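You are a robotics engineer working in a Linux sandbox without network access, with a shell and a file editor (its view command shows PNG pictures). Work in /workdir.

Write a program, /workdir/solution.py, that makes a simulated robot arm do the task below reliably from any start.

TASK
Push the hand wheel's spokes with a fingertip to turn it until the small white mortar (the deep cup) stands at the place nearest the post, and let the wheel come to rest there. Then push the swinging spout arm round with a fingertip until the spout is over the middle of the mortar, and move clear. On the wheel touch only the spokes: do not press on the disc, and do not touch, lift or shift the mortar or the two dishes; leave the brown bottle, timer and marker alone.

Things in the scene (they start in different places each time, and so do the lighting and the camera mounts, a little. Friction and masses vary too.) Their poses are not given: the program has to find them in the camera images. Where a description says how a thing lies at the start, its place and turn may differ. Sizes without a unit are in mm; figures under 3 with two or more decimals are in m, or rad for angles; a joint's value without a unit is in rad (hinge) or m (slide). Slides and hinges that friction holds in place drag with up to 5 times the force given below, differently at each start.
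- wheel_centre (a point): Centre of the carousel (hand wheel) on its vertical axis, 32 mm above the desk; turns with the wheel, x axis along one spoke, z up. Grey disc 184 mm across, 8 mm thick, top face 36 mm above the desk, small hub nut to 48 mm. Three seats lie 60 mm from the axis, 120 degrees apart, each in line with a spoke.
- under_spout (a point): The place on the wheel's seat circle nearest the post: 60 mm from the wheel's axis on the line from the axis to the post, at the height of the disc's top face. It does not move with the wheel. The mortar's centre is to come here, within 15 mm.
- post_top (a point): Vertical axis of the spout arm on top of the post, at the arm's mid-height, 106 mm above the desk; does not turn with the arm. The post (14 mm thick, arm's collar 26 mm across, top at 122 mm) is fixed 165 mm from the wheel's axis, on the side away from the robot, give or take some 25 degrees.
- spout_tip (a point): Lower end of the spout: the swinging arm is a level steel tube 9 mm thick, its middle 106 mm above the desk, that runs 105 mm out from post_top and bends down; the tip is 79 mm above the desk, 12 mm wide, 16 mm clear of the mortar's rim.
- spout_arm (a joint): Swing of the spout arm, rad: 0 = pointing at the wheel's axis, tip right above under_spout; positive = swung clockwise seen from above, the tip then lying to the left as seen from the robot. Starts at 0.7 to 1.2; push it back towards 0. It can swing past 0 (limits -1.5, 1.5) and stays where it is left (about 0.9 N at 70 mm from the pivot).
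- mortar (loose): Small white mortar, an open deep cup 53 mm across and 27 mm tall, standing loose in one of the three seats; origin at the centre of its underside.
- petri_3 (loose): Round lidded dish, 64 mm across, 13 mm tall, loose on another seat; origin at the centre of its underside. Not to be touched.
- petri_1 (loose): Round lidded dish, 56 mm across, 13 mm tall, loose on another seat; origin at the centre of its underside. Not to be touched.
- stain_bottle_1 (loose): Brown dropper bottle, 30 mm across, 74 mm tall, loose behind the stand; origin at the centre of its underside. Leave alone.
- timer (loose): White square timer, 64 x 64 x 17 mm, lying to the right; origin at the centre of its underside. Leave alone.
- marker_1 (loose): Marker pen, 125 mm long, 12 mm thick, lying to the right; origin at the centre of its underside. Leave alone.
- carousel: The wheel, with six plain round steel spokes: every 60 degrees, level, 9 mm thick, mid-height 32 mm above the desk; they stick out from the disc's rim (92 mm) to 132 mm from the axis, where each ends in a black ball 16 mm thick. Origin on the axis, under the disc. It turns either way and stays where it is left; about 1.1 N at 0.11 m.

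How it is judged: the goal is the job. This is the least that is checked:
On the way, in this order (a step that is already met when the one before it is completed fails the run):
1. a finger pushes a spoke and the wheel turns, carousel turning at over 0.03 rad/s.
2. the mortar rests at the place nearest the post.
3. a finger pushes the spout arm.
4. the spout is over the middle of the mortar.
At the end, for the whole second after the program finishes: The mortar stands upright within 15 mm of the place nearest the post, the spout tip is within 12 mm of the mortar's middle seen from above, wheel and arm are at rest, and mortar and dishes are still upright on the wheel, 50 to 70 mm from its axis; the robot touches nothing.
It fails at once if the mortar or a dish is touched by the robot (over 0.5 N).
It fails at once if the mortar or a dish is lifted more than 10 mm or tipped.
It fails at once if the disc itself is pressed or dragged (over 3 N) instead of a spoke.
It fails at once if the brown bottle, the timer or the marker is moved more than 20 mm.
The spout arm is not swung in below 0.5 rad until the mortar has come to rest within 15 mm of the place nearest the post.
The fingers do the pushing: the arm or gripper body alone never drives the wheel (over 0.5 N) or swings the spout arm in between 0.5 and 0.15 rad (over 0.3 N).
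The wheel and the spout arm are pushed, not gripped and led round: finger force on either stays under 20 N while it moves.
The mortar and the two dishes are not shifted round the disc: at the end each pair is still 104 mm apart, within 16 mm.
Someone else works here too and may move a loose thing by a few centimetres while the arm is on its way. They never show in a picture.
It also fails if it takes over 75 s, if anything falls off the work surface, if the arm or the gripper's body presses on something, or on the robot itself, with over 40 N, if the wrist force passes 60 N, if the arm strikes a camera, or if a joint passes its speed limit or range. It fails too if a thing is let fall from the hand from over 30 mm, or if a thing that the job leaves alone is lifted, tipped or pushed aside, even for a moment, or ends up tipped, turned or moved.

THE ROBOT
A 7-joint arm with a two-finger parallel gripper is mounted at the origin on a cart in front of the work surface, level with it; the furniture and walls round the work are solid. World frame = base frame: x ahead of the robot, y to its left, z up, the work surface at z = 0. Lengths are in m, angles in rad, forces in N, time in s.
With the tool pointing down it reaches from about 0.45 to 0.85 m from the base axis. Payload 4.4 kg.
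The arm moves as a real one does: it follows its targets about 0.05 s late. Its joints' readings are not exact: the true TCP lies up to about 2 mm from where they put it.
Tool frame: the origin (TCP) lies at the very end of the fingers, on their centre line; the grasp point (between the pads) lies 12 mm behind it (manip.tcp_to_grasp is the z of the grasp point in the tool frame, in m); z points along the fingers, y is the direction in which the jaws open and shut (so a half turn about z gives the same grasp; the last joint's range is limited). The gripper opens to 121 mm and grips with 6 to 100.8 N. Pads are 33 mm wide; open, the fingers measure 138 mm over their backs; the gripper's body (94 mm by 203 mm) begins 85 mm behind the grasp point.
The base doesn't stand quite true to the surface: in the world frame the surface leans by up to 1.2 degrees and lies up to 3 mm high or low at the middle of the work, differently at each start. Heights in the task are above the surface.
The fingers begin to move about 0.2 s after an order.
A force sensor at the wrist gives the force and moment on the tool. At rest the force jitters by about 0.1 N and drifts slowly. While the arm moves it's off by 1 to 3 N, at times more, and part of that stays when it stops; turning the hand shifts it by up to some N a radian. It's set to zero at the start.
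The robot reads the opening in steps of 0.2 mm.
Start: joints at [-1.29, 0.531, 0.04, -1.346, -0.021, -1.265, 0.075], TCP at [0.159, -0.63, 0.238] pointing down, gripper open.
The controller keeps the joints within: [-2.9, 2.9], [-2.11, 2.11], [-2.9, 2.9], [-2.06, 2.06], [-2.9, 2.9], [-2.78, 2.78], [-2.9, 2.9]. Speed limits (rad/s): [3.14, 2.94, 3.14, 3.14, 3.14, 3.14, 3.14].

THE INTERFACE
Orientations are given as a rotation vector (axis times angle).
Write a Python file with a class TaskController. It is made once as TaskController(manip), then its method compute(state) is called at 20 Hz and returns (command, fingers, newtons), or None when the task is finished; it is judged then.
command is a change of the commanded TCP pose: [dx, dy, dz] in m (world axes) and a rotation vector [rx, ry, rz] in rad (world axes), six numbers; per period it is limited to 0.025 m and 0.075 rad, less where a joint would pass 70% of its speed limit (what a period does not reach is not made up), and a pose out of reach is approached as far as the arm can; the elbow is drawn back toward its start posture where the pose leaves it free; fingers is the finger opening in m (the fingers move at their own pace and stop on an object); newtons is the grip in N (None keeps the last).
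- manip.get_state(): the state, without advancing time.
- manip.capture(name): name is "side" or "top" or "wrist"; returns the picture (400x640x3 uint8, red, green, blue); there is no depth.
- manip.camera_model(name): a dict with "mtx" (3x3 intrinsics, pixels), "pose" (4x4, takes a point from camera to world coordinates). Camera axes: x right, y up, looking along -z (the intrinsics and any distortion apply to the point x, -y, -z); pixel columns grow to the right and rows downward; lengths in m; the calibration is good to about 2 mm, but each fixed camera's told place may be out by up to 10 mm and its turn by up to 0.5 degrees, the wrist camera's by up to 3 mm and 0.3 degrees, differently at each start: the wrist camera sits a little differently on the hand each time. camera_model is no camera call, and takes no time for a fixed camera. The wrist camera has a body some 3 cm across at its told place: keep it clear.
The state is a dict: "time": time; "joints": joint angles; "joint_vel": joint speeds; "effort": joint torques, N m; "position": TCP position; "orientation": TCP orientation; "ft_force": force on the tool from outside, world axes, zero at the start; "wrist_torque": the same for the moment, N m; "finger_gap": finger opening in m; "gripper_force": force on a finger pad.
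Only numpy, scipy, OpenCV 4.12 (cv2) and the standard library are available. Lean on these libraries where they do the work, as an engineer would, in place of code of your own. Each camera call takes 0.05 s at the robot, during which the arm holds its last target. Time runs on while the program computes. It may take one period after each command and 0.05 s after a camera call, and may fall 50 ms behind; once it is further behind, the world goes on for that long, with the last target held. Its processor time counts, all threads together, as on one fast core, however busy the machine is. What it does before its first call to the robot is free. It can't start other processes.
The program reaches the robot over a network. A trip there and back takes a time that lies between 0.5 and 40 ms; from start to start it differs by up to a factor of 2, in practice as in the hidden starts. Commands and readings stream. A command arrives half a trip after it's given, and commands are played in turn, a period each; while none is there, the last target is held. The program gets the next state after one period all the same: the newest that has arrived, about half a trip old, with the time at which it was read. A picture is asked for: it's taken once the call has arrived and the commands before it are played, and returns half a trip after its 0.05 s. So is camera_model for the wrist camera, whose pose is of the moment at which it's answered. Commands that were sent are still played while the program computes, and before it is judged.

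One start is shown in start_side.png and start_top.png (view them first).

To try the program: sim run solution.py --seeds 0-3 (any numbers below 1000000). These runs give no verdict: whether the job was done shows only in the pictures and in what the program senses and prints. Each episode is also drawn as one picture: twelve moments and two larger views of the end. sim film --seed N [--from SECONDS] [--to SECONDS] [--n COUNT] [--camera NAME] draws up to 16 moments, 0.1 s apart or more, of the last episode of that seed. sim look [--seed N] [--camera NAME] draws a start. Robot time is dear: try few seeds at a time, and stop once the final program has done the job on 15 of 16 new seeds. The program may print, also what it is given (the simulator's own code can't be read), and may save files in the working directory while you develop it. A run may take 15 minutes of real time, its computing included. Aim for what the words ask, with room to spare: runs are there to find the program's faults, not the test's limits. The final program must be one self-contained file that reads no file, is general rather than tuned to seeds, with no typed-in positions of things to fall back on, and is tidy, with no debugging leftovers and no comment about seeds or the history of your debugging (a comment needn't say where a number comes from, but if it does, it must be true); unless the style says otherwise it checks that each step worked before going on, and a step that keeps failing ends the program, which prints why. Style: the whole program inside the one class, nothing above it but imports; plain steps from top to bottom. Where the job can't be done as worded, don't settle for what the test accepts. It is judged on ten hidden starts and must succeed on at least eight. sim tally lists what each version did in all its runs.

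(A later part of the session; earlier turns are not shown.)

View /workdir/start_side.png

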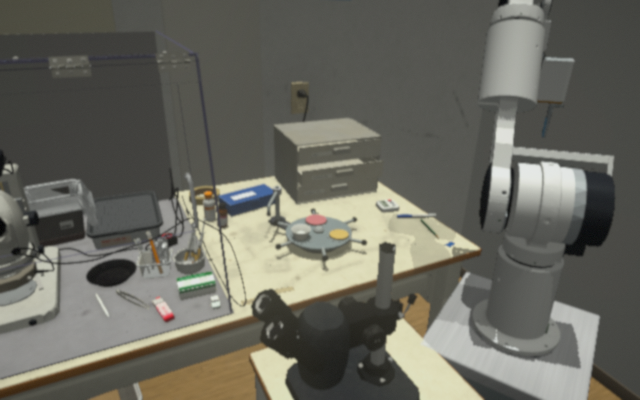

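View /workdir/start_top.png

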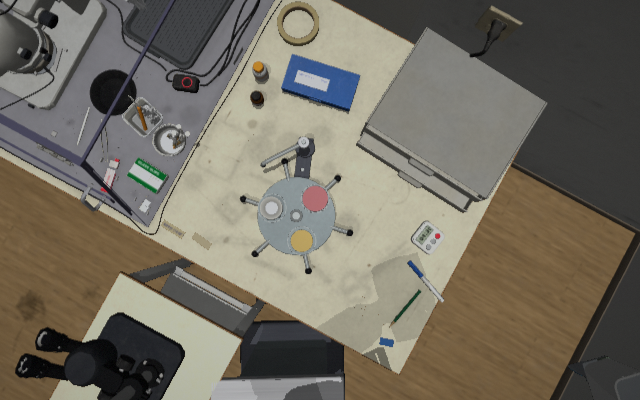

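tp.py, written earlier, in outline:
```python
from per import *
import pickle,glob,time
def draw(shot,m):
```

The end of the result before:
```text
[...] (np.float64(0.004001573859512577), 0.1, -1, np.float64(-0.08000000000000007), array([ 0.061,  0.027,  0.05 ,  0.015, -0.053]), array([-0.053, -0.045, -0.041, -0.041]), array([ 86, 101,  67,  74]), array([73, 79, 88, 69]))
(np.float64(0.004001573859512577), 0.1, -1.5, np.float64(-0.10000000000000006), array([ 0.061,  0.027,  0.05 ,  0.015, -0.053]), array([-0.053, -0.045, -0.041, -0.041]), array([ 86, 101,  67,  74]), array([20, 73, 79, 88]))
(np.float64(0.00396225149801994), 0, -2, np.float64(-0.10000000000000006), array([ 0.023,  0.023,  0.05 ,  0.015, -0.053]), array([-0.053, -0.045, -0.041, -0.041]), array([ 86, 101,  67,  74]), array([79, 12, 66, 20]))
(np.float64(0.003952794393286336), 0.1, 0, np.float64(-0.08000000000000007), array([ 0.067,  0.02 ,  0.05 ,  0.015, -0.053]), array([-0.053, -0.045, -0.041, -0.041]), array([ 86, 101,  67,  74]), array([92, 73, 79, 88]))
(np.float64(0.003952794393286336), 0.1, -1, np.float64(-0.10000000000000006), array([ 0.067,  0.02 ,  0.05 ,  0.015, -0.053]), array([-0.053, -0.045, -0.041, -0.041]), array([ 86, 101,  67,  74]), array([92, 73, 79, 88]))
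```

```bash
cd /workdir; cat > solution.py <<'E'
import cv2
import numpy as np
from scipy.ndimage import convolve1d, map_coordinates
from scipy.spatial.transform import Rotation


class TaskController:
    """Turns the wheel until the mortar is nearest the post, then swings the spout over it.

    Both are pushed with the narrow edge of the closed fingers. A hand pose is
    [x, y, z, heading, lean]: heading is the direction of the tool's x axis seen from
    above, and lean tips the top of the hand that way. Directions are counter-clockwise
    from the world's x axis; units are m, rad, N and s.
    """

    # Wheel, mortar and spout arm.
    DISC_RADIUS, DISC_Z = 0.092, 0.036
    SPOKE_Z, SPOKE_PITCH, ROD_RADIUS = 0.032, np.pi / 3, 0.0045
    BALL_CIRCLE, BALL_RADIUS = 0.132, 0.008
    SEAT_CIRCLE, MORTAR_RADIUS, MORTAR_RIM_Z = 0.060, 0.0265, 0.063
    POST_DISTANCE, COLLAR_RADIUS, COLLAR_Z = 0.165, 0.013, 0.116
    ARM_Z, ARM_LENGTH = 0.106, 0.105

    # Robot.
    PERIOD = 0.05
    FINGERTIP_HALF_SIZE = np.array([0.0165, 0.0085])
    SHOULDER, WRIST_TO_TIP = np.array([0.0, 0.0, 0.287]), 0.376
    NEAREST_WRIST = 0.498  # from the shoulder; any nearer and the elbow has to swing aside

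    # Motion.
    SLIM_HEADING = -2.1  # lays the gripper's long side along the glass case on the left
    LOOK_Z, TRAVEL_Z = 0.34, 0.21
    TRAVEL_SPEED, NEAR_SPEED, ENTRY_SPEED, PUSH_SPEED, TURN_RATE = 0.30, 0.16, 0.06, 0.055, 1.3
    SPOKE_PUSH_RADIUS, STROKE_SPAN = 0.114, 1.12
    GAP, LIFT = 0.008, 0.045  # stand-off beside a rod, and the way out along the fingers
    ENTRY_FORCE, FORCE_LIMIT = 8.0, 15.0

    # Checks.
    MORTAR_TOLERANCE, SPOUT_TOLERANCE = 0.006, 0.005
    TRIES, LAST_TRY_TIME = 3, 62.0

    def __init__(self, manip):
        self.manip = manip
        self.state = None
        self.pose = None
        self.sent_position = None
        self.sent_rotation = None
        self.steps = self.job()

    def compute(self, state):
        self.state = state
        try:
            command = next(self.steps, None)
        except RuntimeError as reason:
            print(f"Stopped at {state['time']:.1f} s: {reason}")
            return None
        return None if command is None else (command, 0.0, 20.0)

    # ---------------------------------------------------------------- the job

    def job(self):
        # 1. Find the wheel roughly from the top camera and lift the hand.
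        centre = self.find_wheel()
        yield from self.settle(0)
        heading, lean, _ = self.sent_rotation.as_euler("ZYX")
        self.pose = np.r_[self.sent_position, heading, lean]

        # 2. Measure wheel, mortar, post and spout arm with the wrist camera.
        scene = yield from self.look(centre)

        # 3. Turn the wheel until the mortar is seen at the place nearest the post.
        tries = 0
        while abs(scene["turn"]) * self.SEAT_CIRCLE > self.MORTAR_TOLERANCE:
            tries = self.count_try(tries, "the mortar is not at the place nearest the post")
            yield from self.turn_wheel(scene)
            scene = yield from self.look(scene["centre"])

        # 4. Swing the arm until the spout is seen over the mortar.
        tries = 0
        while abs(scene["swing"]) * self.ARM_LENGTH > self.SPOUT_TOLERANCE:
            tries = self.count_try(tries, "the spout is not over the mortar")
            yield from self.swing_arm(scene)
            scene = yield from self.look(scene["centre"])

        # 5. The hand is now high and clear; check the result as a whole.
        place = scene["centre"] + self.SEAT_CIRCLE * self.unit(scene["post_direction"])
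        spout = scene["post"] + self.ARM_LENGTH * self.unit(scene["arm_direction"])
        mortar_off, spout_off = np.linalg.norm(scene["mortar"] - [place, spout], axis=1) * 1000
        result = f"mortar {mortar_off:.1f} mm from its place, spout {spout_off:.1f} mm from the mortar's middle"
        if mortar_off > 15 or spout_off > 12:
            raise RuntimeError(result)
        print(f"Done at {self.state['time']:.1f} s: {result}")

    def count_try(self, tries, trouble):
        if tries >= self.TRIES:
            raise RuntimeError(f"{trouble} after {tries} tries")
        if self.state["time"] > self.LAST_TRY_TIME:
            raise RuntimeError(f"{trouble} and there is no time for another try")
        return tries + 1

    def look(self, centre):
        """Hold the hand high beside the wheel, fingers out of the way, and measure the scene."""
        spot = centre + 0.155 * self.unit(self.SLIM_HEADING + np.pi / 2) - 0.06 * self.unit(self.SLIM_HEADING)
        yield from self.travel(np.r_[spot, self.LOOK_Z, self.SLIM_HEADING, 0.0])
        for shift in ([0, 0, 0], [0.02, -0.02, 0.03], [-0.05, -0.01, 0.02]):
            if any(shift):
                yield from self.move_freely([self.pose + np.r_[shift, 0, 0]], self.NEAR_SPEED)
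            yield from self.settle(0.35)
            try:
                return self.measure(self.shoot("wrist"), centre)
            except LookupError as missing:
                print(f"The wrist camera did not find {missing}")
        raise RuntimeError("the scene could not be measured from three viewpoints")

    def turn_wheel(self, scene):
        """Turn the wheel by scene["turn"], in strokes of up to one spoke pitch."""
        centre, left_to_turn, sense = scene["centre"], abs(scene["turn"]), np.sign(scene["turn"])
        ahead = self.bearing(centre)

        # Work on the flank with more room, within reach and well away from post and spout arm.
        side, berth = (1, 1.25) if ahead < -0.06 else (-1, 0.75)
        far_end = max(np.interp(np.linalg.norm(centre), [0.46, 0.57], [1.05, 1.57]),
                      side * self.wrap(scene["post_direction"] - ahead) + berth)
        finger_lag = (self.ROD_RADIUS + self.FINGERTIP_HALF_SIZE[0]) / self.SPOKE_PUSH_RADIUS
        sector_start = ahead + side * (far_end + self.STROKE_SPAN / 2) + sense * (finger_lag - self.STROKE_SPAN / 2)

        def beside_spoke(direction, gap, lift):
            """Lean the hand away from the robot just enough to keep the wrist within reach."""
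            rod = np.r_[centre + self.SPOKE_PUSH_RADIUS * self.unit(direction), self.SPOKE_Z + scene["rise"]]
            heading = direction - side * np.pi / 2
            leans = np.linspace(0, 0.36, 7)
            tip = rod - np.r_[sense * finger_lag * self.SPOKE_PUSH_RADIUS * self.unit(direction + np.pi / 2), 0.008]
            wrists = tip + self.WRIST_TO_TIP * np.c_[np.outer(np.sin(leans), self.unit(heading)), np.cos(leans)]
            reach = np.maximum.accumulate(np.linalg.norm(wrists - self.SHOULDER, axis=1))
            lean = np.interp(self.NEAREST_WRIST, reach, leans)
            return self.beside_rod(rod, direction, sense, heading, lean, gap, 0.008 - lift)

        spoke, end = scene["spoke_direction"], None
        while left_to_turn > 0.02:
            head_start = (sense * (spoke - sector_start)) % self.SPOKE_PITCH
            start = sector_start + sense * head_start
            if end is None:
                yield from self.travel(beside_spoke(start, self.GAP, self.LIFT))
            else:
                way_back = [beside_spoke(a, self.GAP, self.LIFT) for a in np.linspace(end, start, 12)]
                yield from self.move_freely(way_back, self.NEAR_SPEED)
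            stroke = min(left_to_turn, self.STROKE_SPAN - head_start)
            spoke = end = start + sense * stroke
            left_to_turn -= stroke
            if not (yield from self.push(beside_spoke, start, end)):
                return

    def swing_arm(self, scene):
        """Swing the spout arm by scene["swing"], in one stroke."""
        post, sense = scene["post"], np.sign(scene["swing"])
        start = scene["arm_direction"]
        end = start + scene["swing"]

        # On the left the hand leans away from the glass case and keeps its long side along it.
        if self.bearing(post) > -0.04:
            radius, lean, least_heading = 0.060, 0.45, min(self.SLIM_HEADING, end - 1.5 * np.pi)
        else:
            radius, lean, least_heading = 0.075, 0.20, -np.inf

        def beside_arm(direction, gap, lift):
            rod = np.r_[post + radius * self.unit(direction), self.ARM_Z + scene["rise"]]
            heading = max(direction - 1.5 * np.pi, least_heading)
            return self.beside_rod(rod, direction, sense, heading, lean, gap, 0.014 - lift)

        yield from self.travel(beside_arm(start, self.GAP, self.LIFT))
        yield from self.push(beside_arm, start, end)

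    def beside_rod(self, point, direction, sense, heading, lean, gap, depth):
        """Hand pose with the fingers `gap` behind a level rod and their tip `depth` past it.

        The rod runs through `point` along `direction`; sense is +1 to push it counter-clockwise.
        """
        axes = self.rotation(heading, lean).as_matrix()
        normal = np.cross(np.r_[self.unit(direction), 0], axes[:, 2])
        normal /= np.linalg.norm(normal)
        stand_off = self.ROD_RADIUS + gap + self.FINGERTIP_HALF_SIZE @ np.abs(normal @ axes[:, :2])
        return np.r_[point - sense * stand_off * normal + depth * axes[:, 2], heading, lean]

    def push(self, beside, start, end):
        """Go down behind a rod, push it from start to end and lift out; False if it was blocked."""
        yield from self.settle(0.25)
        if not (yield from self.move([beside(start, self.GAP, 0)], self.ENTRY_SPEED, self.ENTRY_FORCE)):
            print("The fingers met something on the way down")
            yield from self.move([beside(start, self.GAP, self.LIFT)], self.NEAR_SPEED, np.inf)
            return False

        directions = np.linspace(start, end, 20)
        arc = np.array([beside(direction, 0, 0) for direction in directions])
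        pushed = yield from self.move(arc, self.PUSH_SPEED, self.FORCE_LIMIT)
        if not pushed:
            print("The push was blocked")

        reached = directions[np.linalg.norm(arc - self.pose, axis=1).argmin()]
        yield from self.move([beside(reached, self.GAP, 0)], self.ENTRY_SPEED, np.inf)
        yield from self.move_freely([beside(reached, self.GAP, self.LIFT)], self.NEAR_SPEED)
        return pushed

    # ---------------------------------------------------------------- motion

    def travel(self, goal):
        """Go to a pose, moving across and turning only at a height that clears the bench."""
        above = [np.r_[pose[:2], max(pose[2], self.TRAVEL_Z), pose[3:]] for pose in (self.pose, goal)]
        yield from self.move_freely(above + [goal], self.TRAVEL_SPEED)

    def move_freely(self, waypoints, speed):
        if not (yield from self.move(waypoints, speed, self.FORCE_LIMIT)):
            raise RuntimeError("the hand ran into something")

    def move(self, waypoints, speed, force_limit):
        """Follow waypoints smoothly; if the force rises past the limit, back off and return False."""
        points = np.vstack([self.pose, waypoints])
        legs = np.diff(points, axis=0)
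        durations = np.maximum(np.linalg.norm(legs[:, :3], axis=1) / speed,
                               np.linalg.norm(legs[:, 3:], axis=1) / self.TURN_RATE)
        times = np.r_[0, np.cumsum(durations)]
        ramp = 5 if speed >= self.TRAVEL_SPEED else 3
        ticks = self.PERIOD * np.arange(1 - ramp, np.ceil(times[-1] / self.PERIOD) + ramp + 1)
        path = np.column_stack([np.interp(ticks, times, column) for column in points.T])
        window = np.hanning(2 * ramp + 3)[1:-1]
        path = convolve1d(path, window / window.sum(), axis=0, mode="nearest")

        force_before = self.state["ft_force"]
        for index, pose in enumerate(path):
            yield self.command_to(pose)
            if np.linalg.norm(self.state["ft_force"] - force_before) > force_limit:
                for earlier in path[max(index - 8, 0):index][::-1]:
                    yield self.command_to(earlier)
                return False
        return True

    def settle(self, seconds):
        """Stand still, then count further commands from where the hand really is."""
        for _ in range(round(seconds / self.PERIOD)):
            yield np.zeros(6)
        self.sent_position = np.array(self.state["position"])
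        self.sent_rotation = Rotation.from_rotvec(self.state["orientation"])

    def command_to(self, pose):
        rotation = self.rotation(*pose[3:])
        command = np.r_[pose[:3] - self.sent_position, (rotation * self.sent_rotation.inv()).as_rotvec()]
        self.pose, self.sent_position, self.sent_rotation = pose, pose[:3], rotation
        return command

    # ---------------------------------------------------------------- vision

    def shoot(self, camera):
        return self.manip.capture(camera), self.manip.camera_model(camera)

    def find_wheel(self):
        """Rough centre of the wheel: the best disc-sized circle below the top camera."""
        for _ in range(self.TRIES):
            shot = self.shoot("top")
            view = self.plan_view(shot, self.DISC_Z, shot[1]["pose"][:2, 3], 0.45, pixel=0.002)
            centre, score = self.peak(view, self.circle_score(view, self.DISC_RADIUS))
            if score > 0.25:
                return centre
        raise RuntimeError("the top camera did not find the wheel")

    def measure(self, shot, guess):
        """All that the job needs from one wrist picture; LookupError names what was not found."""
        centre, spoke_direction, rise = self.measure_wheel(shot, guess)
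        mortar = self.measure_mortar(shot, centre, rise)
        post = self.measure_post(shot, centre, rise)
        post_direction = self.bearing(post - centre)
        arm_direction = self.measure_arm(shot, post, post_direction + np.pi, rise)
        return {"centre": centre, "rise": rise, "spoke_direction": spoke_direction, "mortar": mortar,
                "post": post, "post_direction": post_direction, "arm_direction": arm_direction,
                "turn": self.wrap(post_direction - self.bearing(mortar - centre)),
                "swing": self.wrap(self.bearing(mortar - post) - arm_direction)}

    def measure_wheel(self, shot, guess):
        """Centre, direction of one spoke and rise of the desk, from the ring of black balls."""
        view = self.plan_view(shot, self.SPOKE_Z, guess, 0.19)
        centre, _ = self.peak(view, self.circle_score(view, self.DISC_RADIUS), self.distance(view, guess) < 0.04)
        grey = view["colour"].mean(axis=2)
        darkness = cv2.GaussianBlur(grey, (0, 0), 10) - cv2.GaussianBlur(grey, (0, 0), 3)
        ball_score = self.circle_score(view, self.BALL_RADIUS) * np.clip(darkness / 0.3, 0, 1)

        directions = np.radians(np.arange(360))
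        fit = self.rod_score(view, centre, directions, 0.097, 0.121)
        fit += self.sample(view, cv2.dilate(ball_score, np.ones((5, 5))),
                           centre + self.BALL_CIRCLE * self.unit(directions))
        spoke = directions[fit.reshape(6, 60).sum(axis=0).argmax()]

        model = self.BALL_CIRCLE * self.unit(spoke + self.SPOKE_PITCH * np.arange(6))
        peaks = [self.peak(view, ball_score, self.distance(view, centre + ball) < 0.007) for ball in model]
        balls, seen = np.array([xy for xy, _ in peaks]), np.array([score > 0.2 for _, score in peaks])
        if seen.sum() < 4:
            raise LookupError("the balls on the spokes")
        similarity, agree = cv2.estimateAffinePartial2D(model[seen], balls[seen], ransacReprojThreshold=0.0025)
        if similarity is None or agree.sum() < 4:
            raise LookupError("a regular ring of balls")

        # A ring that looks too large is nearer the camera than assumed.
        scale, eye = np.linalg.norm(similarity[:, 0]), shot[1]["pose"][:3, 3]
        rise = (eye[2] - self.SPOKE_Z) * (1 - 1 / scale)
        if abs(rise) > 0.015:
            raise LookupError("the wheel at a plausible height")
        return eye[:2] + (similarity[:, 2] - eye[:2]) / scale, spoke + self.bearing(similarity[:, 0]), rise

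    def measure_mortar(self, shot, centre, rise):
        """The best rim-sized circle on the disc that is not one of the coloured dishes."""
        view = self.plan_view(shot, self.MORTAR_RIM_Z + rise, centre, 0.13)
        on_disc = self.distance(view, centre) < self.DISC_RADIUS
        tint = cv2.GaussianBlur(view["colour"] - view["colour"].mean(axis=2, keepdims=True), (0, 0), 5)
        plain = np.linalg.norm(tint - np.median(tint[on_disc], axis=0), axis=2) < 0.18
        mortar, score = self.peak(view, self.circle_score(view, self.MORTAR_RADIUS), on_disc & plain)
        if score < 0.3:
            raise LookupError("the mortar")
        return mortar

    def measure_post(self, shot, centre, rise):
        """The best collar-sized circle at the post's distance, on the far side of the wheel."""
        ahead = self.bearing(centre)
        view = self.plan_view(shot, self.COLLAR_Z + rise, centre + 0.14 * self.unit(ahead), 0.16)
        allowed = np.abs(self.distance(view, centre) - self.POST_DISTANCE) < 0.007
        allowed &= np.abs(self.wrap(self.bearing(view["xy"] - centre) - ahead)) < 0.95
        post, score = self.peak(view, self.circle_score(view, self.COLLAR_RADIUS), allowed)
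        if score < 0.25:
            raise LookupError("the post")
        return post

    def measure_arm(self, shot, post, inward, rise):
        """Direction of the best tube-wide strip running out from the post."""
        view = self.plan_view(shot, self.ARM_Z + rise, post, 0.11)
        directions = inward - np.arange(-0.6, 1.5, 0.005)
        fit = self.rod_score(view, post, directions, 0.020, 0.092)
        if fit.max() < 0.3:
            raise LookupError("the spout arm")
        return directions[fit.argmax()]

    @staticmethod
    def plan_view(shot, z, middle, half_size, pixel=0.001):
        """Redraw a picture as a map of the level plane at height z, and find its edges.

        Colours are logarithmic, so shadow does not weaken an edge. An edge is a complex
        number of size up to 1 whose angle is twice that of the colour gradient.
        """
        picture, camera = shot
        n = round(half_size / pixel)
        corner = middle - n * pixel
        plane = np.array([[pixel, 0, corner[0]], [0, pixel, corner[1]], [0, 0, z], [0, 0, 1]])
        homography = camera["mtx"] @ np.diag([1, -1, -1]) @ np.linalg.inv(camera["pose"])[:3] @ plane
        colour = cv2.warpPerspective(picture, homography, (2 * n + 1, 2 * n + 1),
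                                     flags=cv2.INTER_CUBIC | cv2.WARP_INVERSE_MAP, borderMode=cv2.BORDER_REPLICATE)
        colour = cv2.GaussianBlur(np.log(colour.astype(np.float32) + 10), (0, 0), 0.8)
        gradient = (cv2.Sobel(colour, -1, 1, 0) + 1j * cv2.Sobel(colour, -1, 0, 1)) / 8
        strongest = cv2.dilate((np.abs(gradient) ** 2).sum(axis=2), np.ones((3, 3)))
        edges = (gradient ** 2).sum(axis=2) / (strongest + 0.02 ** 2)
        row, column = np.indices(edges.shape)
        return {"colour": colour, "edges": edges, "pixel": pixel, "xy": corner + pixel * np.dstack([column, row])}

    @staticmethod
    def circle_score(view, radius):
        """For each place, how well the edges trace a circle of this radius round it."""
        radius = radius / view["pixel"]
        n = int(radius) + 3
        y, x = np.mgrid[-n:n + 1, -n:n + 1]
        band = np.exp(-(np.hypot(x, y) - radius) ** 2)
        kernel = band / band.sum() * np.exp(2j * np.arctan2(y, x))
        return cv2.filter2D(view["edges"].real, -1, kernel.real) + cv2.filter2D(view["edges"].imag, -1, kernel.imag)

    def rod_score(self, view, origin, directions, start, end):
        """For each direction, how well the edges trace both sides of a rod pointing away from origin."""
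        line = origin + self.unit(directions)[:, None] * np.arange(start, end, 0.002)[:, None]
        across = self.ROD_RADIUS * self.unit(directions + np.pi / 2)[:, None]
        edges = self.sample(view, view["edges"], np.hstack([line - across, line + across]))
        return -(edges.mean(axis=1) * np.exp(-2j * directions)).real

    @staticmethod
    def peak(view, score, allowed=True):
        """Place, finer than a pixel, and value of the highest allowed score."""
        score = np.where(allowed, score, -1)
        row, column = np.unravel_index(score.argmax(), score.shape)
        near = np.s_[max(row - 1, 0):row + 2, max(column - 1, 0):column + 2]
        weights = np.clip(score[near] - 0.7 * score.max(), 1e-9, None)
        return np.average(view["xy"][near].reshape(-1, 2), axis=0, weights=weights.ravel()), score.max()

    @staticmethod
    def sample(view, layer, xy):
        column, row = np.moveaxis((xy - view["xy"][0, 0]) / view["pixel"], -1, 0)
        return map_coordinates(layer, [row, column], order=1)

    @staticmethod
    def distance(view, point):
        return np.linalg.norm(view["xy"] - point, axis=2)

    # ---------------------------------------------------------------- geometry

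    @staticmethod
    def rotation(heading, lean):
        return Rotation.from_euler("ZYX", [heading, lean, np.pi])

    @staticmethod
    def unit(direction):
        return np.stack([np.cos(direction), np.sin(direction)], axis=-1)

    @staticmethod
    def bearing(vector):
        return np.arctan2(vector[..., 1], vector[..., 0])

    @staticmethod
    def wrap(angle):
        return (angle + np.pi) % (2 * np.pi) - np.pi
E
cat > mk.sh <<'E'
#!/bin/bash
# builds dbg.py = solution + logging subclass
sed 's/^class TaskController/class Base/' solution.py > dbg.py
cat >> dbg.py <<'F'

import pickle,time
class TaskController(Base):
    def __init__(s,m):
        super().__init__(m); s.log=[]; s.shots=[]; s.scenes=[]; s.moves=[]
    def shoot(s,c):
        r=super().shoot(c); s.shots.append((c,r)); return r
    def measure(s,shot,g):
        r=super().measure(shot,g); s.scenes.append((shot,r))
        print('t=%.1f'%s.state['time'],{k:np.round(v,4).tolist() for k,v in r.items() if k in('centre','rise','turn','swing','post_direction')},'mr %.4f pd %.4f'%(np.linalg.norm(r['mortar']-r['centre']),np.linalg.norm(r['post']-r['centre'])))
        return r
    def move(s,w,v,f):
        i=len(s.log); f0=s.state['ft_force']
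        r=yield from super().move(w,v,f)
        L=s.log[i:]; F=max(np.linalg.norm(l[0]['ft_force']-f0) for l in L)
        s.moves.append((i,len(s.log),v,f,F))
        if v==s.PUSH_SPEED or F>4: print('  move v=%.3f t=%.1f-%.1f F=%.1f q3=%.2f q4=%.2f lean=%.2f'%(v,L[0][0]['time'],L[-1][0]['time'],F,max((l[0]['joints'][2] for l in L),key=abs),min(l[0]['joints'][3] for l in L),max(l[1][4] for l in L)))
        return r
    def settle(s,t):
        p=s.sent_position
        yield from super().settle(t)
        if p is not None and np.linalg.norm(p-s.sent_position)>.0012: print('  resync',np.round((s.sent_position-p)*1000,1))
    def compute(s,st):
        r=super().compute(st); s.log.append((st,s.pose))
        if r is None:
            s.shoot('top'); s.shoot('side')
            c=s.scenes[0][1]['centre'] if s.scenes else (0,0)
            n='data/r_%d_%d_%d.pkl'%(time.time(),c[0]*1000,c[1]*1000); print(n)
            pickle.dump(dict(log=s.log,shots=s.shots,scenes=s.scenes,moves=s.moves),open(n,'wb'))
        return r
F
E
chmod +x mk.sh; ./mk.sh; sim run dbg.py --seeds 1,89 || sim run dbg.py --seeds 1
```

```text
seed 1: ran (23.48 s, 0.41 s of it while the program computed)
  peaks (forces smoothed over 0.04 s; joint_speed as a share of its limit): {'wrist_N': 3.57, 'joint_speed': 0.42}
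  printed:
    t=3.5 {'centre': [0.5427, -0.0882], 'rise': 0.0029, 'post_direction': 0.1313, 'turn': -0.9271, 'swing': 0.5984} mr 0.0593 pd 0.1648
      move v=0.300 t=3.5-6.8 F=5.1 q3=0.32 q4=-2.04 lean=0.06
      move v=0.055 t=8.1-10.5 F=2.6 q3=-0.23 q4=-2.04 lean=0.06
      move v=0.300 t=11.6-13.8 F=4.2 q3=-0.30 q4=-1.75 lean=0.00
    t=14.2 {'centre': [0.543, -0.088], 'rise': 0.0035, 'post_direction': 0.1258, 'turn': 0.0062, 'swing': 0.9586} mr 0.0607 pd 0.1645
      move v=0.055 t=17.2-19.0 F=5.4 q3=0.22 q4=-1.59 lean=0.20
      move v=0.060 t=19.1-19.4 F=4.5 q3=0.22 q4=-1.54 lean=0.20
    t=21.8 {'centre': [0.5426, -0.0882], 'rise': 0.003, 'post_direction': 0.1296, 'turn': 0.0104, 'swing': 0.026} mr 0.0608 pd 0.1655
    Done at 21.8 s: mortar 1.0 mm from its place, spout 2.7 mm from the mortar's middle
    data/r_1799215204_542_-88.pkl
seed 89: ran (44.43 s, 0.55 s of it while the program computed)
  peaks (forces smoothed over 0.04 s; joint_speed as a share of its limit): {'wrist_N': 4.64, 'joint_speed': 0.48}
  printed:
      resync [-0.2 -0.9  1.4]
    t=3.9 {'centre': [0.5175, 0.0843], 'rise': 0.0091, 'post_direction': -0.2107, 'turn': -2.9535, 'swing': 0.8121} mr 0.0566 pd 0.1653
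      move v=0.055 t=7.7-9.0 F=2.7 q3=-0.04 q4=-2.02 lean=0.19
      resync [-0.6 -0.7 -1. ]
      move v=0.055 t=12.5-15.2 F=3.1 q3=-0.18 q4=-1.98 lean=0.19
      move v=0.055 t=18.7-21.4 F=4.6 q3=-0.23 q4=-1.97 lean=0.19
      move v=0.055 t=24.9-26.3 F=2.3 q3=-0.18 q4=-1.93 lean=0.00
    t=30.1 {'centre': [0.5178, 0.085], 'rise': 0.009, 'post_direction': -0.2143, 'turn': -0.0892, 'swing': 0.8066} mr 0.0583 pd 0.1652
      move v=0.055 t=32.8-34.2 F=5.1 q3=0.17 q4=-1.74 lean=0.45
      move v=0.060 t=34.2-34.6 F=5.3 q3=0.17 q4=-1.69 lean=0.45
    t=36.8 {'centre': [0.5171, 0.0849], 'rise': 0.0077, 'post_direction': -0.2118, 'turn': -0.085, 'swing': 0.0589} mr 0.0585 pd 0.1660
      move v=0.055 t=39.5-40.0 F=2.7 q3=0.18 q4=-1.70 lean=0.45
      move v=0.060 t=40.1-40.5 F=4.2 q3=0.19 q4=-1.69 lean=0.45
    t=42.7 {'centre': [0.5167, 0.0849], 'rise': 0.0071, 'post_direction': -0.2101, 'turn': -0.0851, 'swing': 0.0439} mr 0.0587 pd 0.1665
    Done at 42.7 s: mortar 5.2 mm from its place, spout 5.6 mm from the mortar's middle
    data/r_1799215219_517_84.pkl
seed 1 drawn, picture: /workdir/pics/film_9_1.png
seed 89 drawn, picture: /workdir/pics/film_9_89.png
2 run
```

View /workdir/pics/film_9_89.png

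```bash
cd /workdir; cat > sh.py <<'E'
import pickle,sys,glob,cv2,numpy as np
from tp import draw
L=[]
for f in sorted(glob.glob('data/r_*'))[-int(sys.argv[1]):]:
    d=pickle.load(open(f,'rb'))
    for shot,m in (d['scenes'] if len(sys.argv)<3 else [d['scenes'][0],d['scenes'][-1]]):
        m=dict(m);m['spokes']=m['spoke_direction']+np.arange(6)*np.pi/3;m['arm']=m['arm_direction']
        o,_=draw(shot,m);o=o[0:560,560:1180].copy();cv2.putText(o,f[18:-4],(3,15),0,.6,(0,0,255));L.append(o)
n=3 if len(sys.argv)<3 else 4
L+=[0*L[0]]*(-len(L)%n)
g=np.vstack([np.hstack(L[i:i+n]) for i in range(0,len(L),n)])[...,::-1]
cv2.imwrite('a.png',g if n==3 else cv2.resize(g,None,fx=.75,fy=.75,interpolation=cv2.INTER_AREA))
E
python3 sh.py 2
```

View /workdir/a.png

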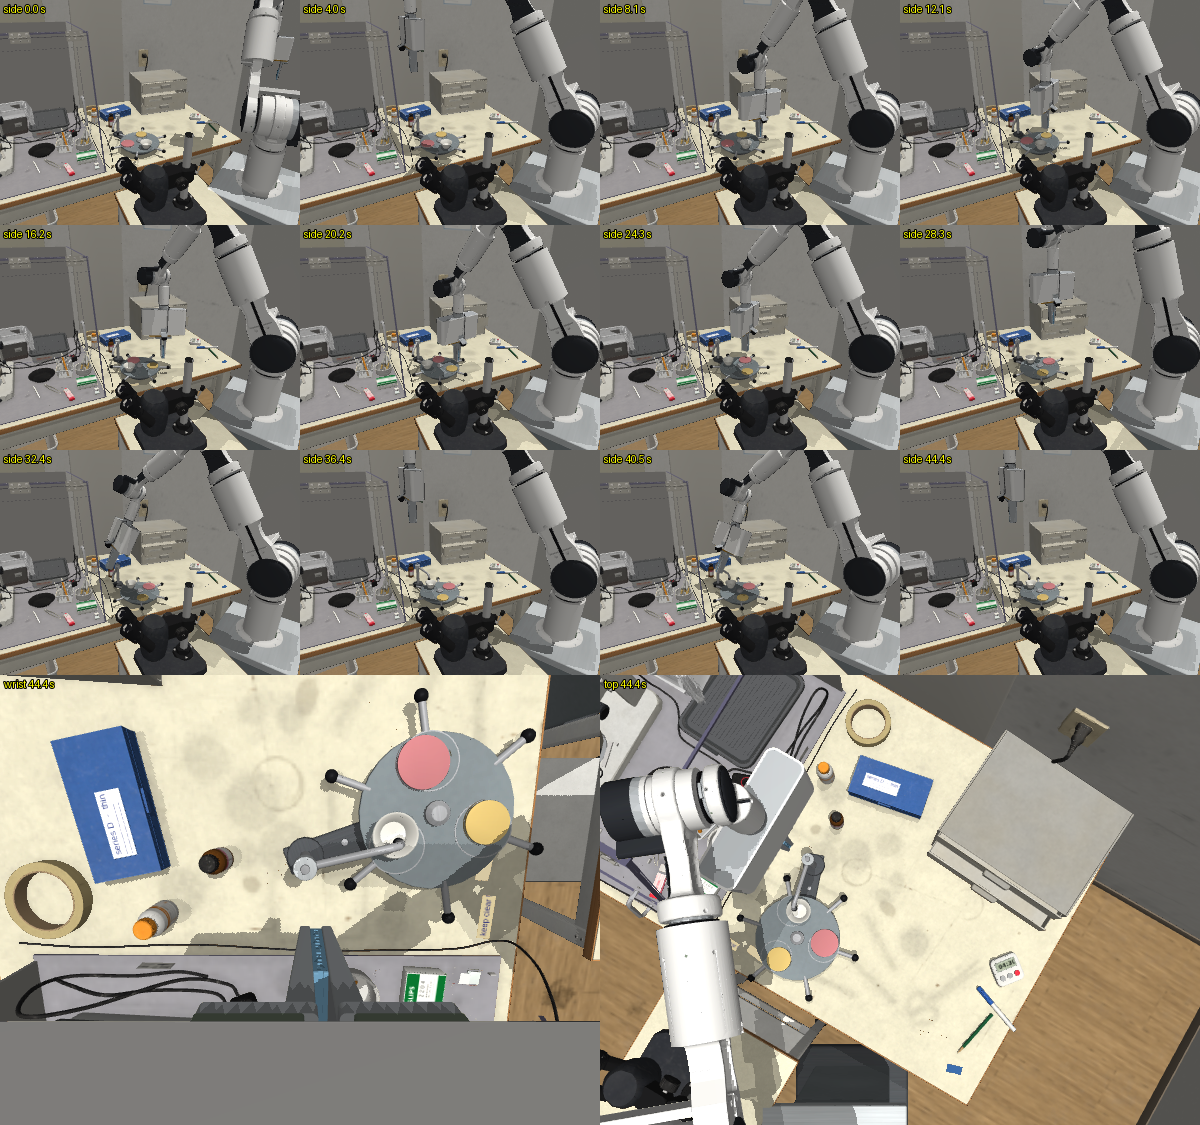

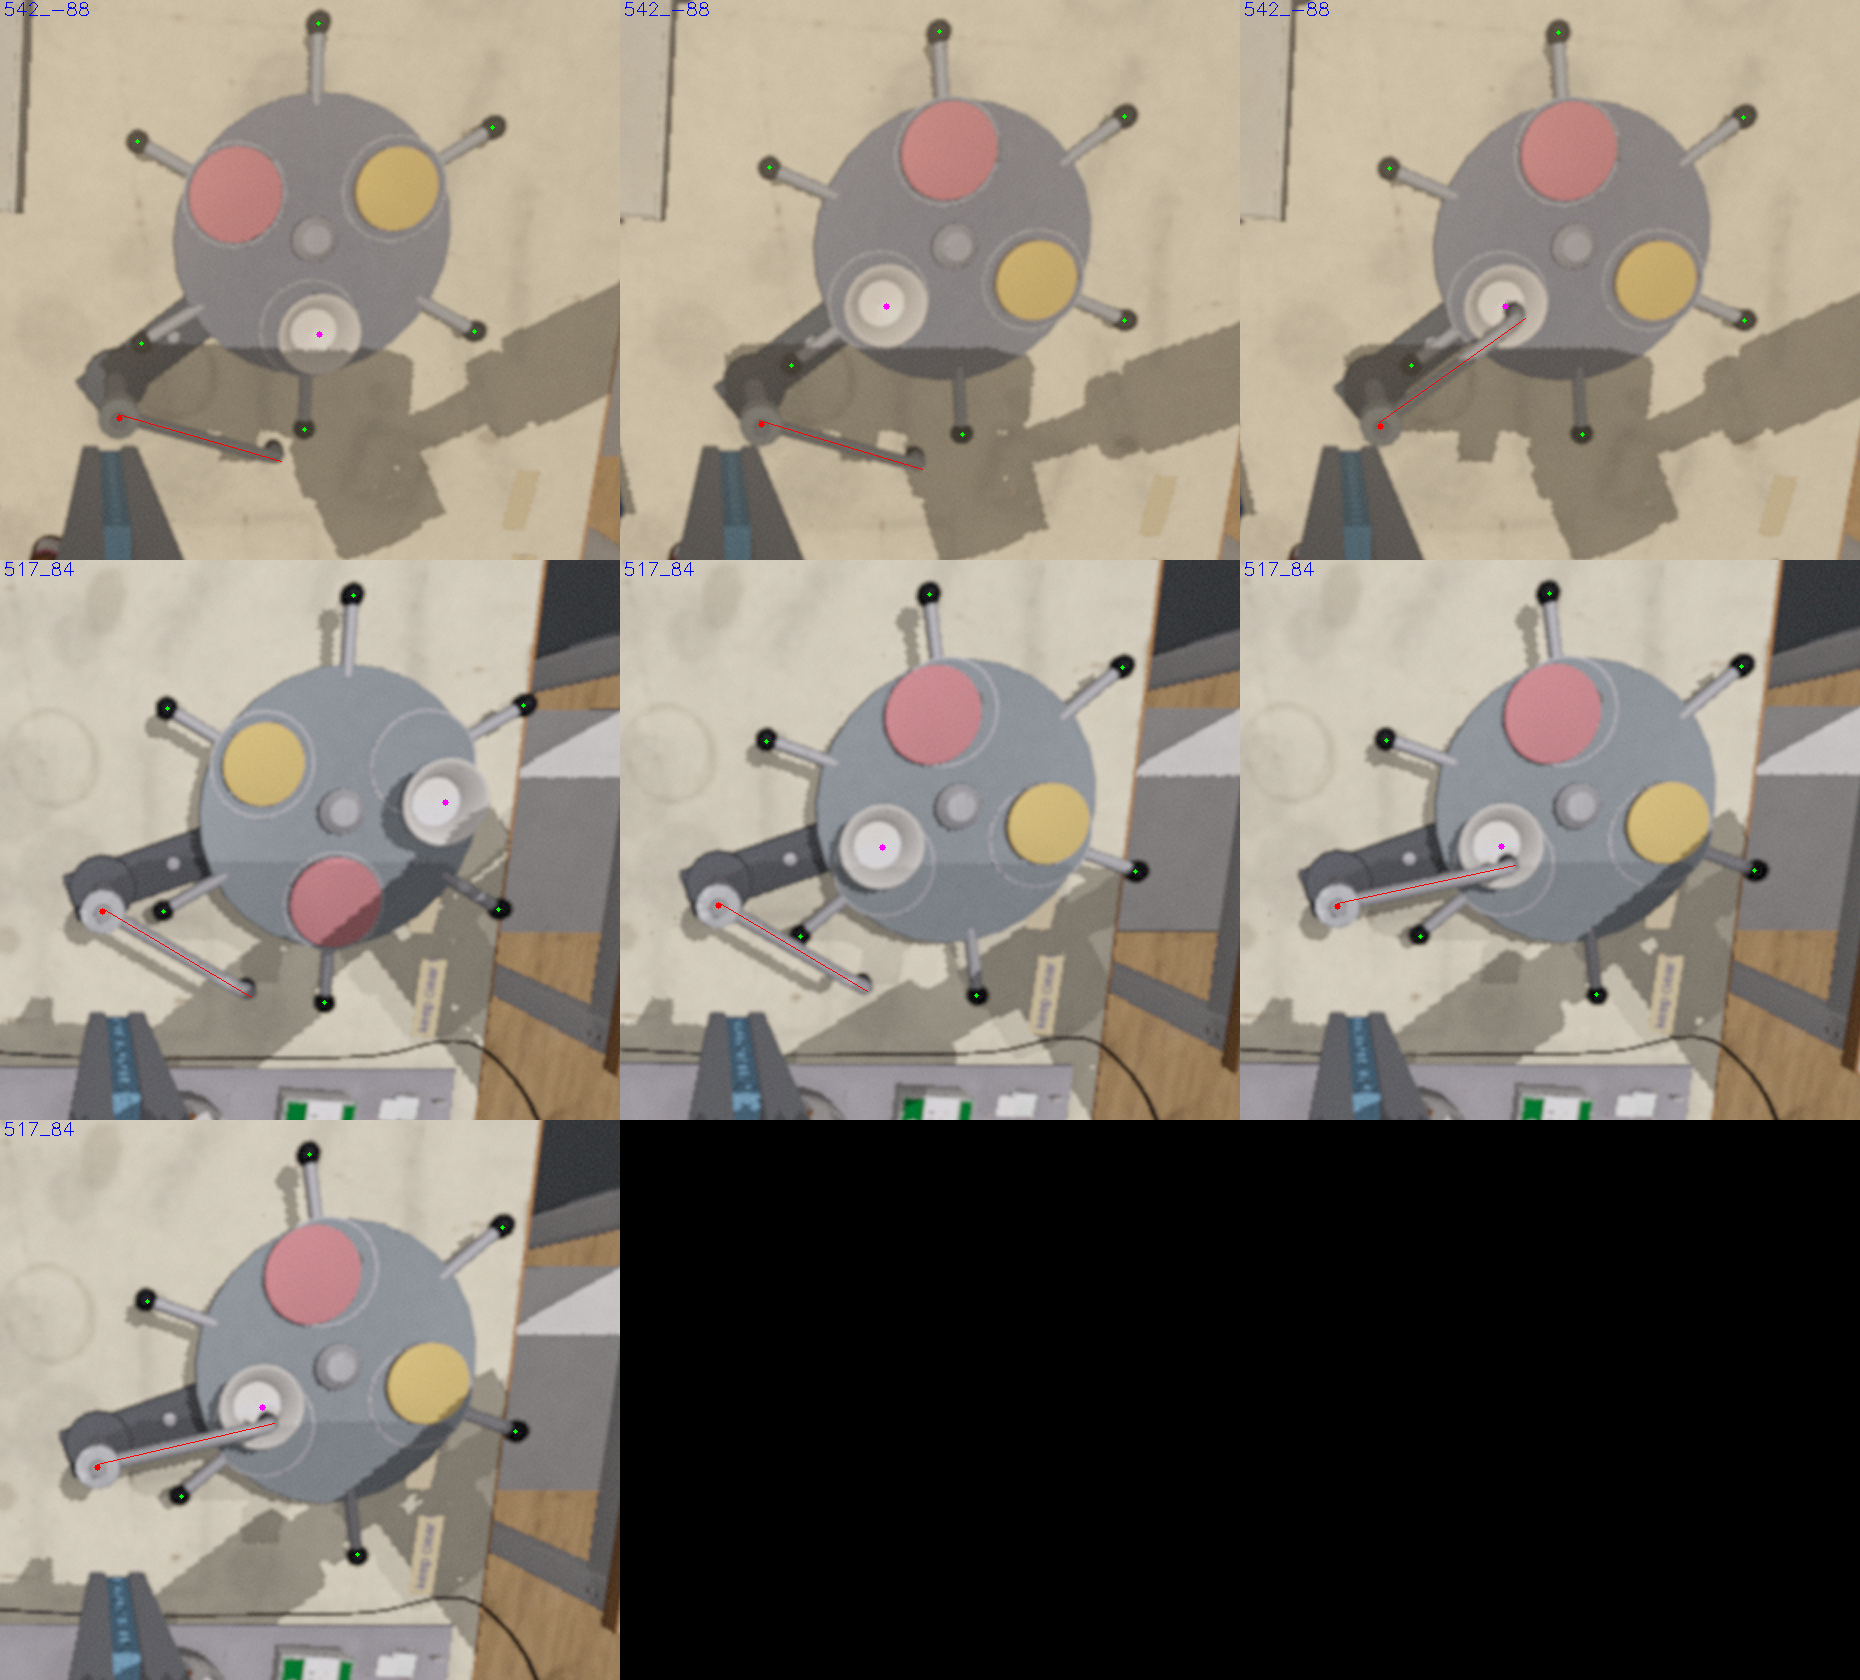

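```bash
cd /workdir; sim film --seed 89 --from 4 --to 29 --n 16 --camera top; sim film --seed 89 --from 12 --to 15.6 --n 12 --camera wrist; cat > f.py <<'E'
import pickle,glob,numpy as np,sys
np.set_printoptions(precision=2,suppress=True,linewidth=200)
d=pickle.load(open(sorted(glob.glob('data/r_*'))[-1],'rb'))
c=d['scenes'][0][1]['centre']
for s,p in d['log']:
    if 11.8<s['time']<16: 
        v=s['position'][:2]-c;print('%.2f r=%.1f a=%.1f z=%.1f'%(s['time'],np.hypot(*v)*1e3,np.degrees(np.arctan2(v[1],v[0])),s['position'][2]*1e3),s['ft_force'],s['finger_gap'])
E
python3 f.py
```

```text
picture: /workdir/pics/part_0_89.png
picture: /workdir/pics/part_1_89.png
11.82 r=117.6 a=-68.0 z=71.7 [ 1.66 -0.31  0.23] 0.000444
11.88 r=117.5 a=-68.2 z=68.3 [ 1.28 -0.44  0.51] 0.000444
11.93 r=117.3 a=-68.3 z=64.8 [ 0.8  -0.38 -0.08] 0.000444
11.97 r=117.2 a=-68.4 z=61.5 [ 0.78 -0.   -0.04] 0.000444
12.03 r=117.1 a=-68.5 z=58.3 [ 0.72 -0.05 -0.63] 0.000444
12.07 r=117.1 a=-68.5 z=55.3 [-0.34 -0.05  0.67] 0.000444
12.12 r=117.1 a=-68.5 z=52.3 [ 0.32 -0.16  0.25] 0.000444
12.18 r=117.1 a=-68.5 z=49.4 [ 0.69 -0.27  0.6 ] 0.000444
12.22 r=117.1 a=-68.5 z=46.4 [ 1.23  0.26 -0.33] 0.000444
12.28 r=117.1 a=-68.5 z=43.5 [ 1.17 -0.48 -0.43] 0.000444
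12.32 r=117.1 a=-68.5 z=40.5 [ 1.06 -0.15 -1.17] 0.000444
12.38 r=117.1 a=-68.5 z=37.7 [ 0.43 -0.25 -0.84] 0.000444
12.43 r=117.0 a=-68.6 z=35.3 [-0.05  0.15 -0.5 ] 0.000444
12.47 r=117.0 a=-68.6 z=33.6 [ 0.37  0.31 -0.52] 0.000444
12.53 r=116.9 a=-68.7 z=32.7 [ 0.91  0.23 -0.13] 0.000444
12.57 r=116.9 a=-68.8 z=32.5 [0.72 0.03 0.08] 0.000444
12.62 r=116.8 a=-68.9 z=32.5 [ 0.88  0.18 -0.02] 0.000444
12.68 r=116.8 a=-69.0 z=32.6 [ 0.74  0.04 -0.17] 0.000444
12.72 r=116.9 a=-69.0 z=32.7 [ 1.42 -0.08  0.11] 0.000444
12.78 r=116.7 a=-69.4 z=32.7 [ 1.28 -0.09 -0.27] 0.000444
12.82 r=116.2 a=-70.3 z=32.7 [ 1.15  0.48 -0.6 ] 0.000444
12.88 r=115.7 a=-71.6 z=32.8 [ 0.91  0.51 -0.09] 0.000444
12.93 r=115.3 a=-73.1 z=32.9 [0.67 0.68 0.11] 0.000444
12.97 r=115.3 a=-74.5 z=33.1 [ 0.44  0.52 -0.46] 0.000444
13.03 r=115.4 a=-75.7 z=33.3 [3.28 0.09 0.04] 0.000444
13.07 r=115.5 a=-77.1 z=33.4 [ 1.13 -0.47 -0.61] 0.000444
13.12 r=115.6 a=-78.3 z=33.4 [ 1.56 -0.   -0.23] 0.000444
13.18 r=115.5 a=-79.9 z=33.3 [-0.48 -0.65 -0.42] 0.000444
13.22 r=115.5 a=-81.2 z=33.3 [ 1.77 -0.43 -0.  ] 0.000444
13.28 r=115.5 a=-82.4 z=33.4 [ 1.58 -0.87  0.15] 0.000444
13.32 r=115.5 a=-83.8 z=33.4 [ 2.08 -0.92 -0.37] 0.000444
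13.38 r=115.5 a=-85.1 z=33.4 [ 2.12 -0.31 -0.23] 0.000444
13.43 r=115.5 a=-86.5 z=33.4 [ 1.89 -0.44 -0.15] 0.000444
13.47 r=115.5 a=-87.9 z=33.4 [ 1.78 -0.64  0.34] 0.000444
13.53 r=115.5 a=-89.2 z=33.4 [ 2.24 -0.41 -0.5 ] 0.000444
13.57 r=115.5 a=-90.6 z=33.4 [ 2.14 -0.18  0.75] 0.000444
13.62 r=115.5 a=-92.0 z=33.4 [ 2.17 -0.63 -0.26] 0.000444
13.68 r=115.5 a=-93.3 z=33.4 [ 2.15 -1.3   0.7 ] 0.000444
13.72 r=115.5 a=-94.7 z=33.4 [ 2.41 -1.01  0.11] 0.000444
13.78 r=115.5 a=-96.0 z=33.4 [ 2.39 -1.18  0.22] 0.000444
13.82 r=115.5 a=-97.4 z=33.4 [ 1.79 -0.38  0.13] 0.000444
13.88 r=115.5 a=-98.8 z=33.4 [ 1.69 -0.93  0.58] 0.000444
13.93 r=115.5 a=-100.2 z=33.5 [ 2.57 -0.57  0.14] 0.000444
13.97 r=115.5 a=-101.5 z=33.5 [ 1.14 -1.39  1.05] 0.000444
14.03 r=115.5 a=-102.9 z=33.5 [ 0.97 -1.35  1.17] 0.000444
14.07 r=115.4 a=-104.3 z=33.5 [ 1.63 -1.12  0.76] 0.000444
14.12 r=115.4 a=-105.7 z=33.5 [ 1.62 -0.49  0.49] 0.000444
14.18 r=115.3 a=-106.9 z=33.5 [ 1.55 -1.38  0.04] 0.000444
14.22 r=115.2 a=-108.1 z=33.4 [ 1.04 -1.87 -0.01] 0.000444
14.28 r=115.2 a=-109.4 z=33.5 [ 0.44 -1.2   0.24] 0.000444
14.32 r=115.2 a=-110.9 z=33.5 [ 0.93 -1.79 -0.47] 0.000444
14.38 r=115.2 a=-112.6 z=33.2 [ 1.46 -1.85  1.17] 0.000444
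14.43 r=114.9 a=-114.1 z=32.9 [ 1.39 -1.84  1.59] 0.000444
14.47 r=114.6 a=-115.6 z=32.6 [ 1.61 -2.29  1.5 ] 0.000444
14.53 r=114.5 a=-117.0 z=32.3 [ 1.53 -2.06  1.26] 0.000444
14.57 r=114.4 a=-118.3 z=32.0 [ 2.11 -0.7   0.55] 0.000444
14.62 r=114.4 a=-119.7 z=31.7 [ 2.03 -0.4   1.45] 0.000444
14.68 r=114.3 a=-121.0 z=31.4 [ 1.26 -1.16  1.75] 0.000444
14.72 r=114.4 a=-122.4 z=31.2 [ 1.17 -0.54  1.39] 0.000444
14.78 r=114.4 a=-123.8 z=31.0 [ 1.6  -0.41  1.85] 0.000444
14.82 r=114.4 a=-125.1 z=30.8 [ 1.91 -0.49  1.26] 0.000444
14.88 r=114.6 a=-126.4 z=30.6 [ 2.31 -0.05  0.33] 0.000444
14.93 r=114.9 a=-127.7 z=30.4 [ 2.61 -0.09  0.35] 0.000444
14.97 r=115.2 a=-128.9 z=30.2 [ 2.01  0.1  -0.08] 0.000444
15.03 r=115.3 a=-130.2 z=30.0 [2.56 0.03 0.55] 0.000444
15.07 r=115.4 a=-131.5 z=29.7 [ 1.32 -0.81  1.01] 0.000444
15.12 r=115.4 a=-132.4 z=29.5 [ 1.37 -0.59  0.64] 0.000444
15.18 r=115.6 a=-133.1 z=29.3 [ 1.49 -0.92  0.87] 0.000444
15.22 r=115.6 a=-133.4 z=29.2 [ 1.52 -0.63  0.43] 0.000444
15.28 r=115.5 a=-133.5 z=29.2 [ 1.53 -0.64  0.61] 0.000444
15.32 r=115.5 a=-133.5 z=29.2 [ 1.49 -0.82  0.15] 0.000444
15.38 r=115.4 a=-133.5 z=29.2 [ 0.85 -0.69  0.05] 0.000444
15.43 r=115.2 a=-133.3 z=29.2 [0.23 0.1  0.08] 0.000444
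15.47 r=115.2 a=-132.9 z=29.0 [ 0.04  0.31 -0.08] 0.000444
15.53 r=115.2 a=-132.1 z=28.7 [ 0.37  0.12 -0.32] 0.000444
15.57 r=115.5 a=-131.1 z=28.3 [ 0.79  0.43 -0.42] 0.000444
15.62 r=115.9 a=-130.4 z=27.9 [ 0.57 -0.08 -0.66] 0.000444
15.68 r=116.4 a=-129.9 z=27.6 [-0.23 -0.03 -0.44] 0.000444
15.72 r=116.5 a=-129.8 z=27.5 [-0.03 -0.23 -0.23] 0.000444
15.78 r=116.6 a=-129.9 z=27.6 [ 0.04  0.28 -0.18] 0.000444
15.82 r=116.7 a=-130.0 z=28.0 [ 0.17  0.36 -0.52] 0.000444
15.88 r=116.8 a=-130.1 z=29.5 [-0.22  0.02 -1.38] 0.000444
15.93 r=116.9 a=-129.9 z=33.0 [-0.24  0.76 -1.6 ] 0.000444
15.97 r=117.2 a=-129.4 z=38.7 [-0.72  0.44 -1.35] 0.000444
```

View /workdir/pics/part_0_89.png

View /workdir/pics/part_1_89.png

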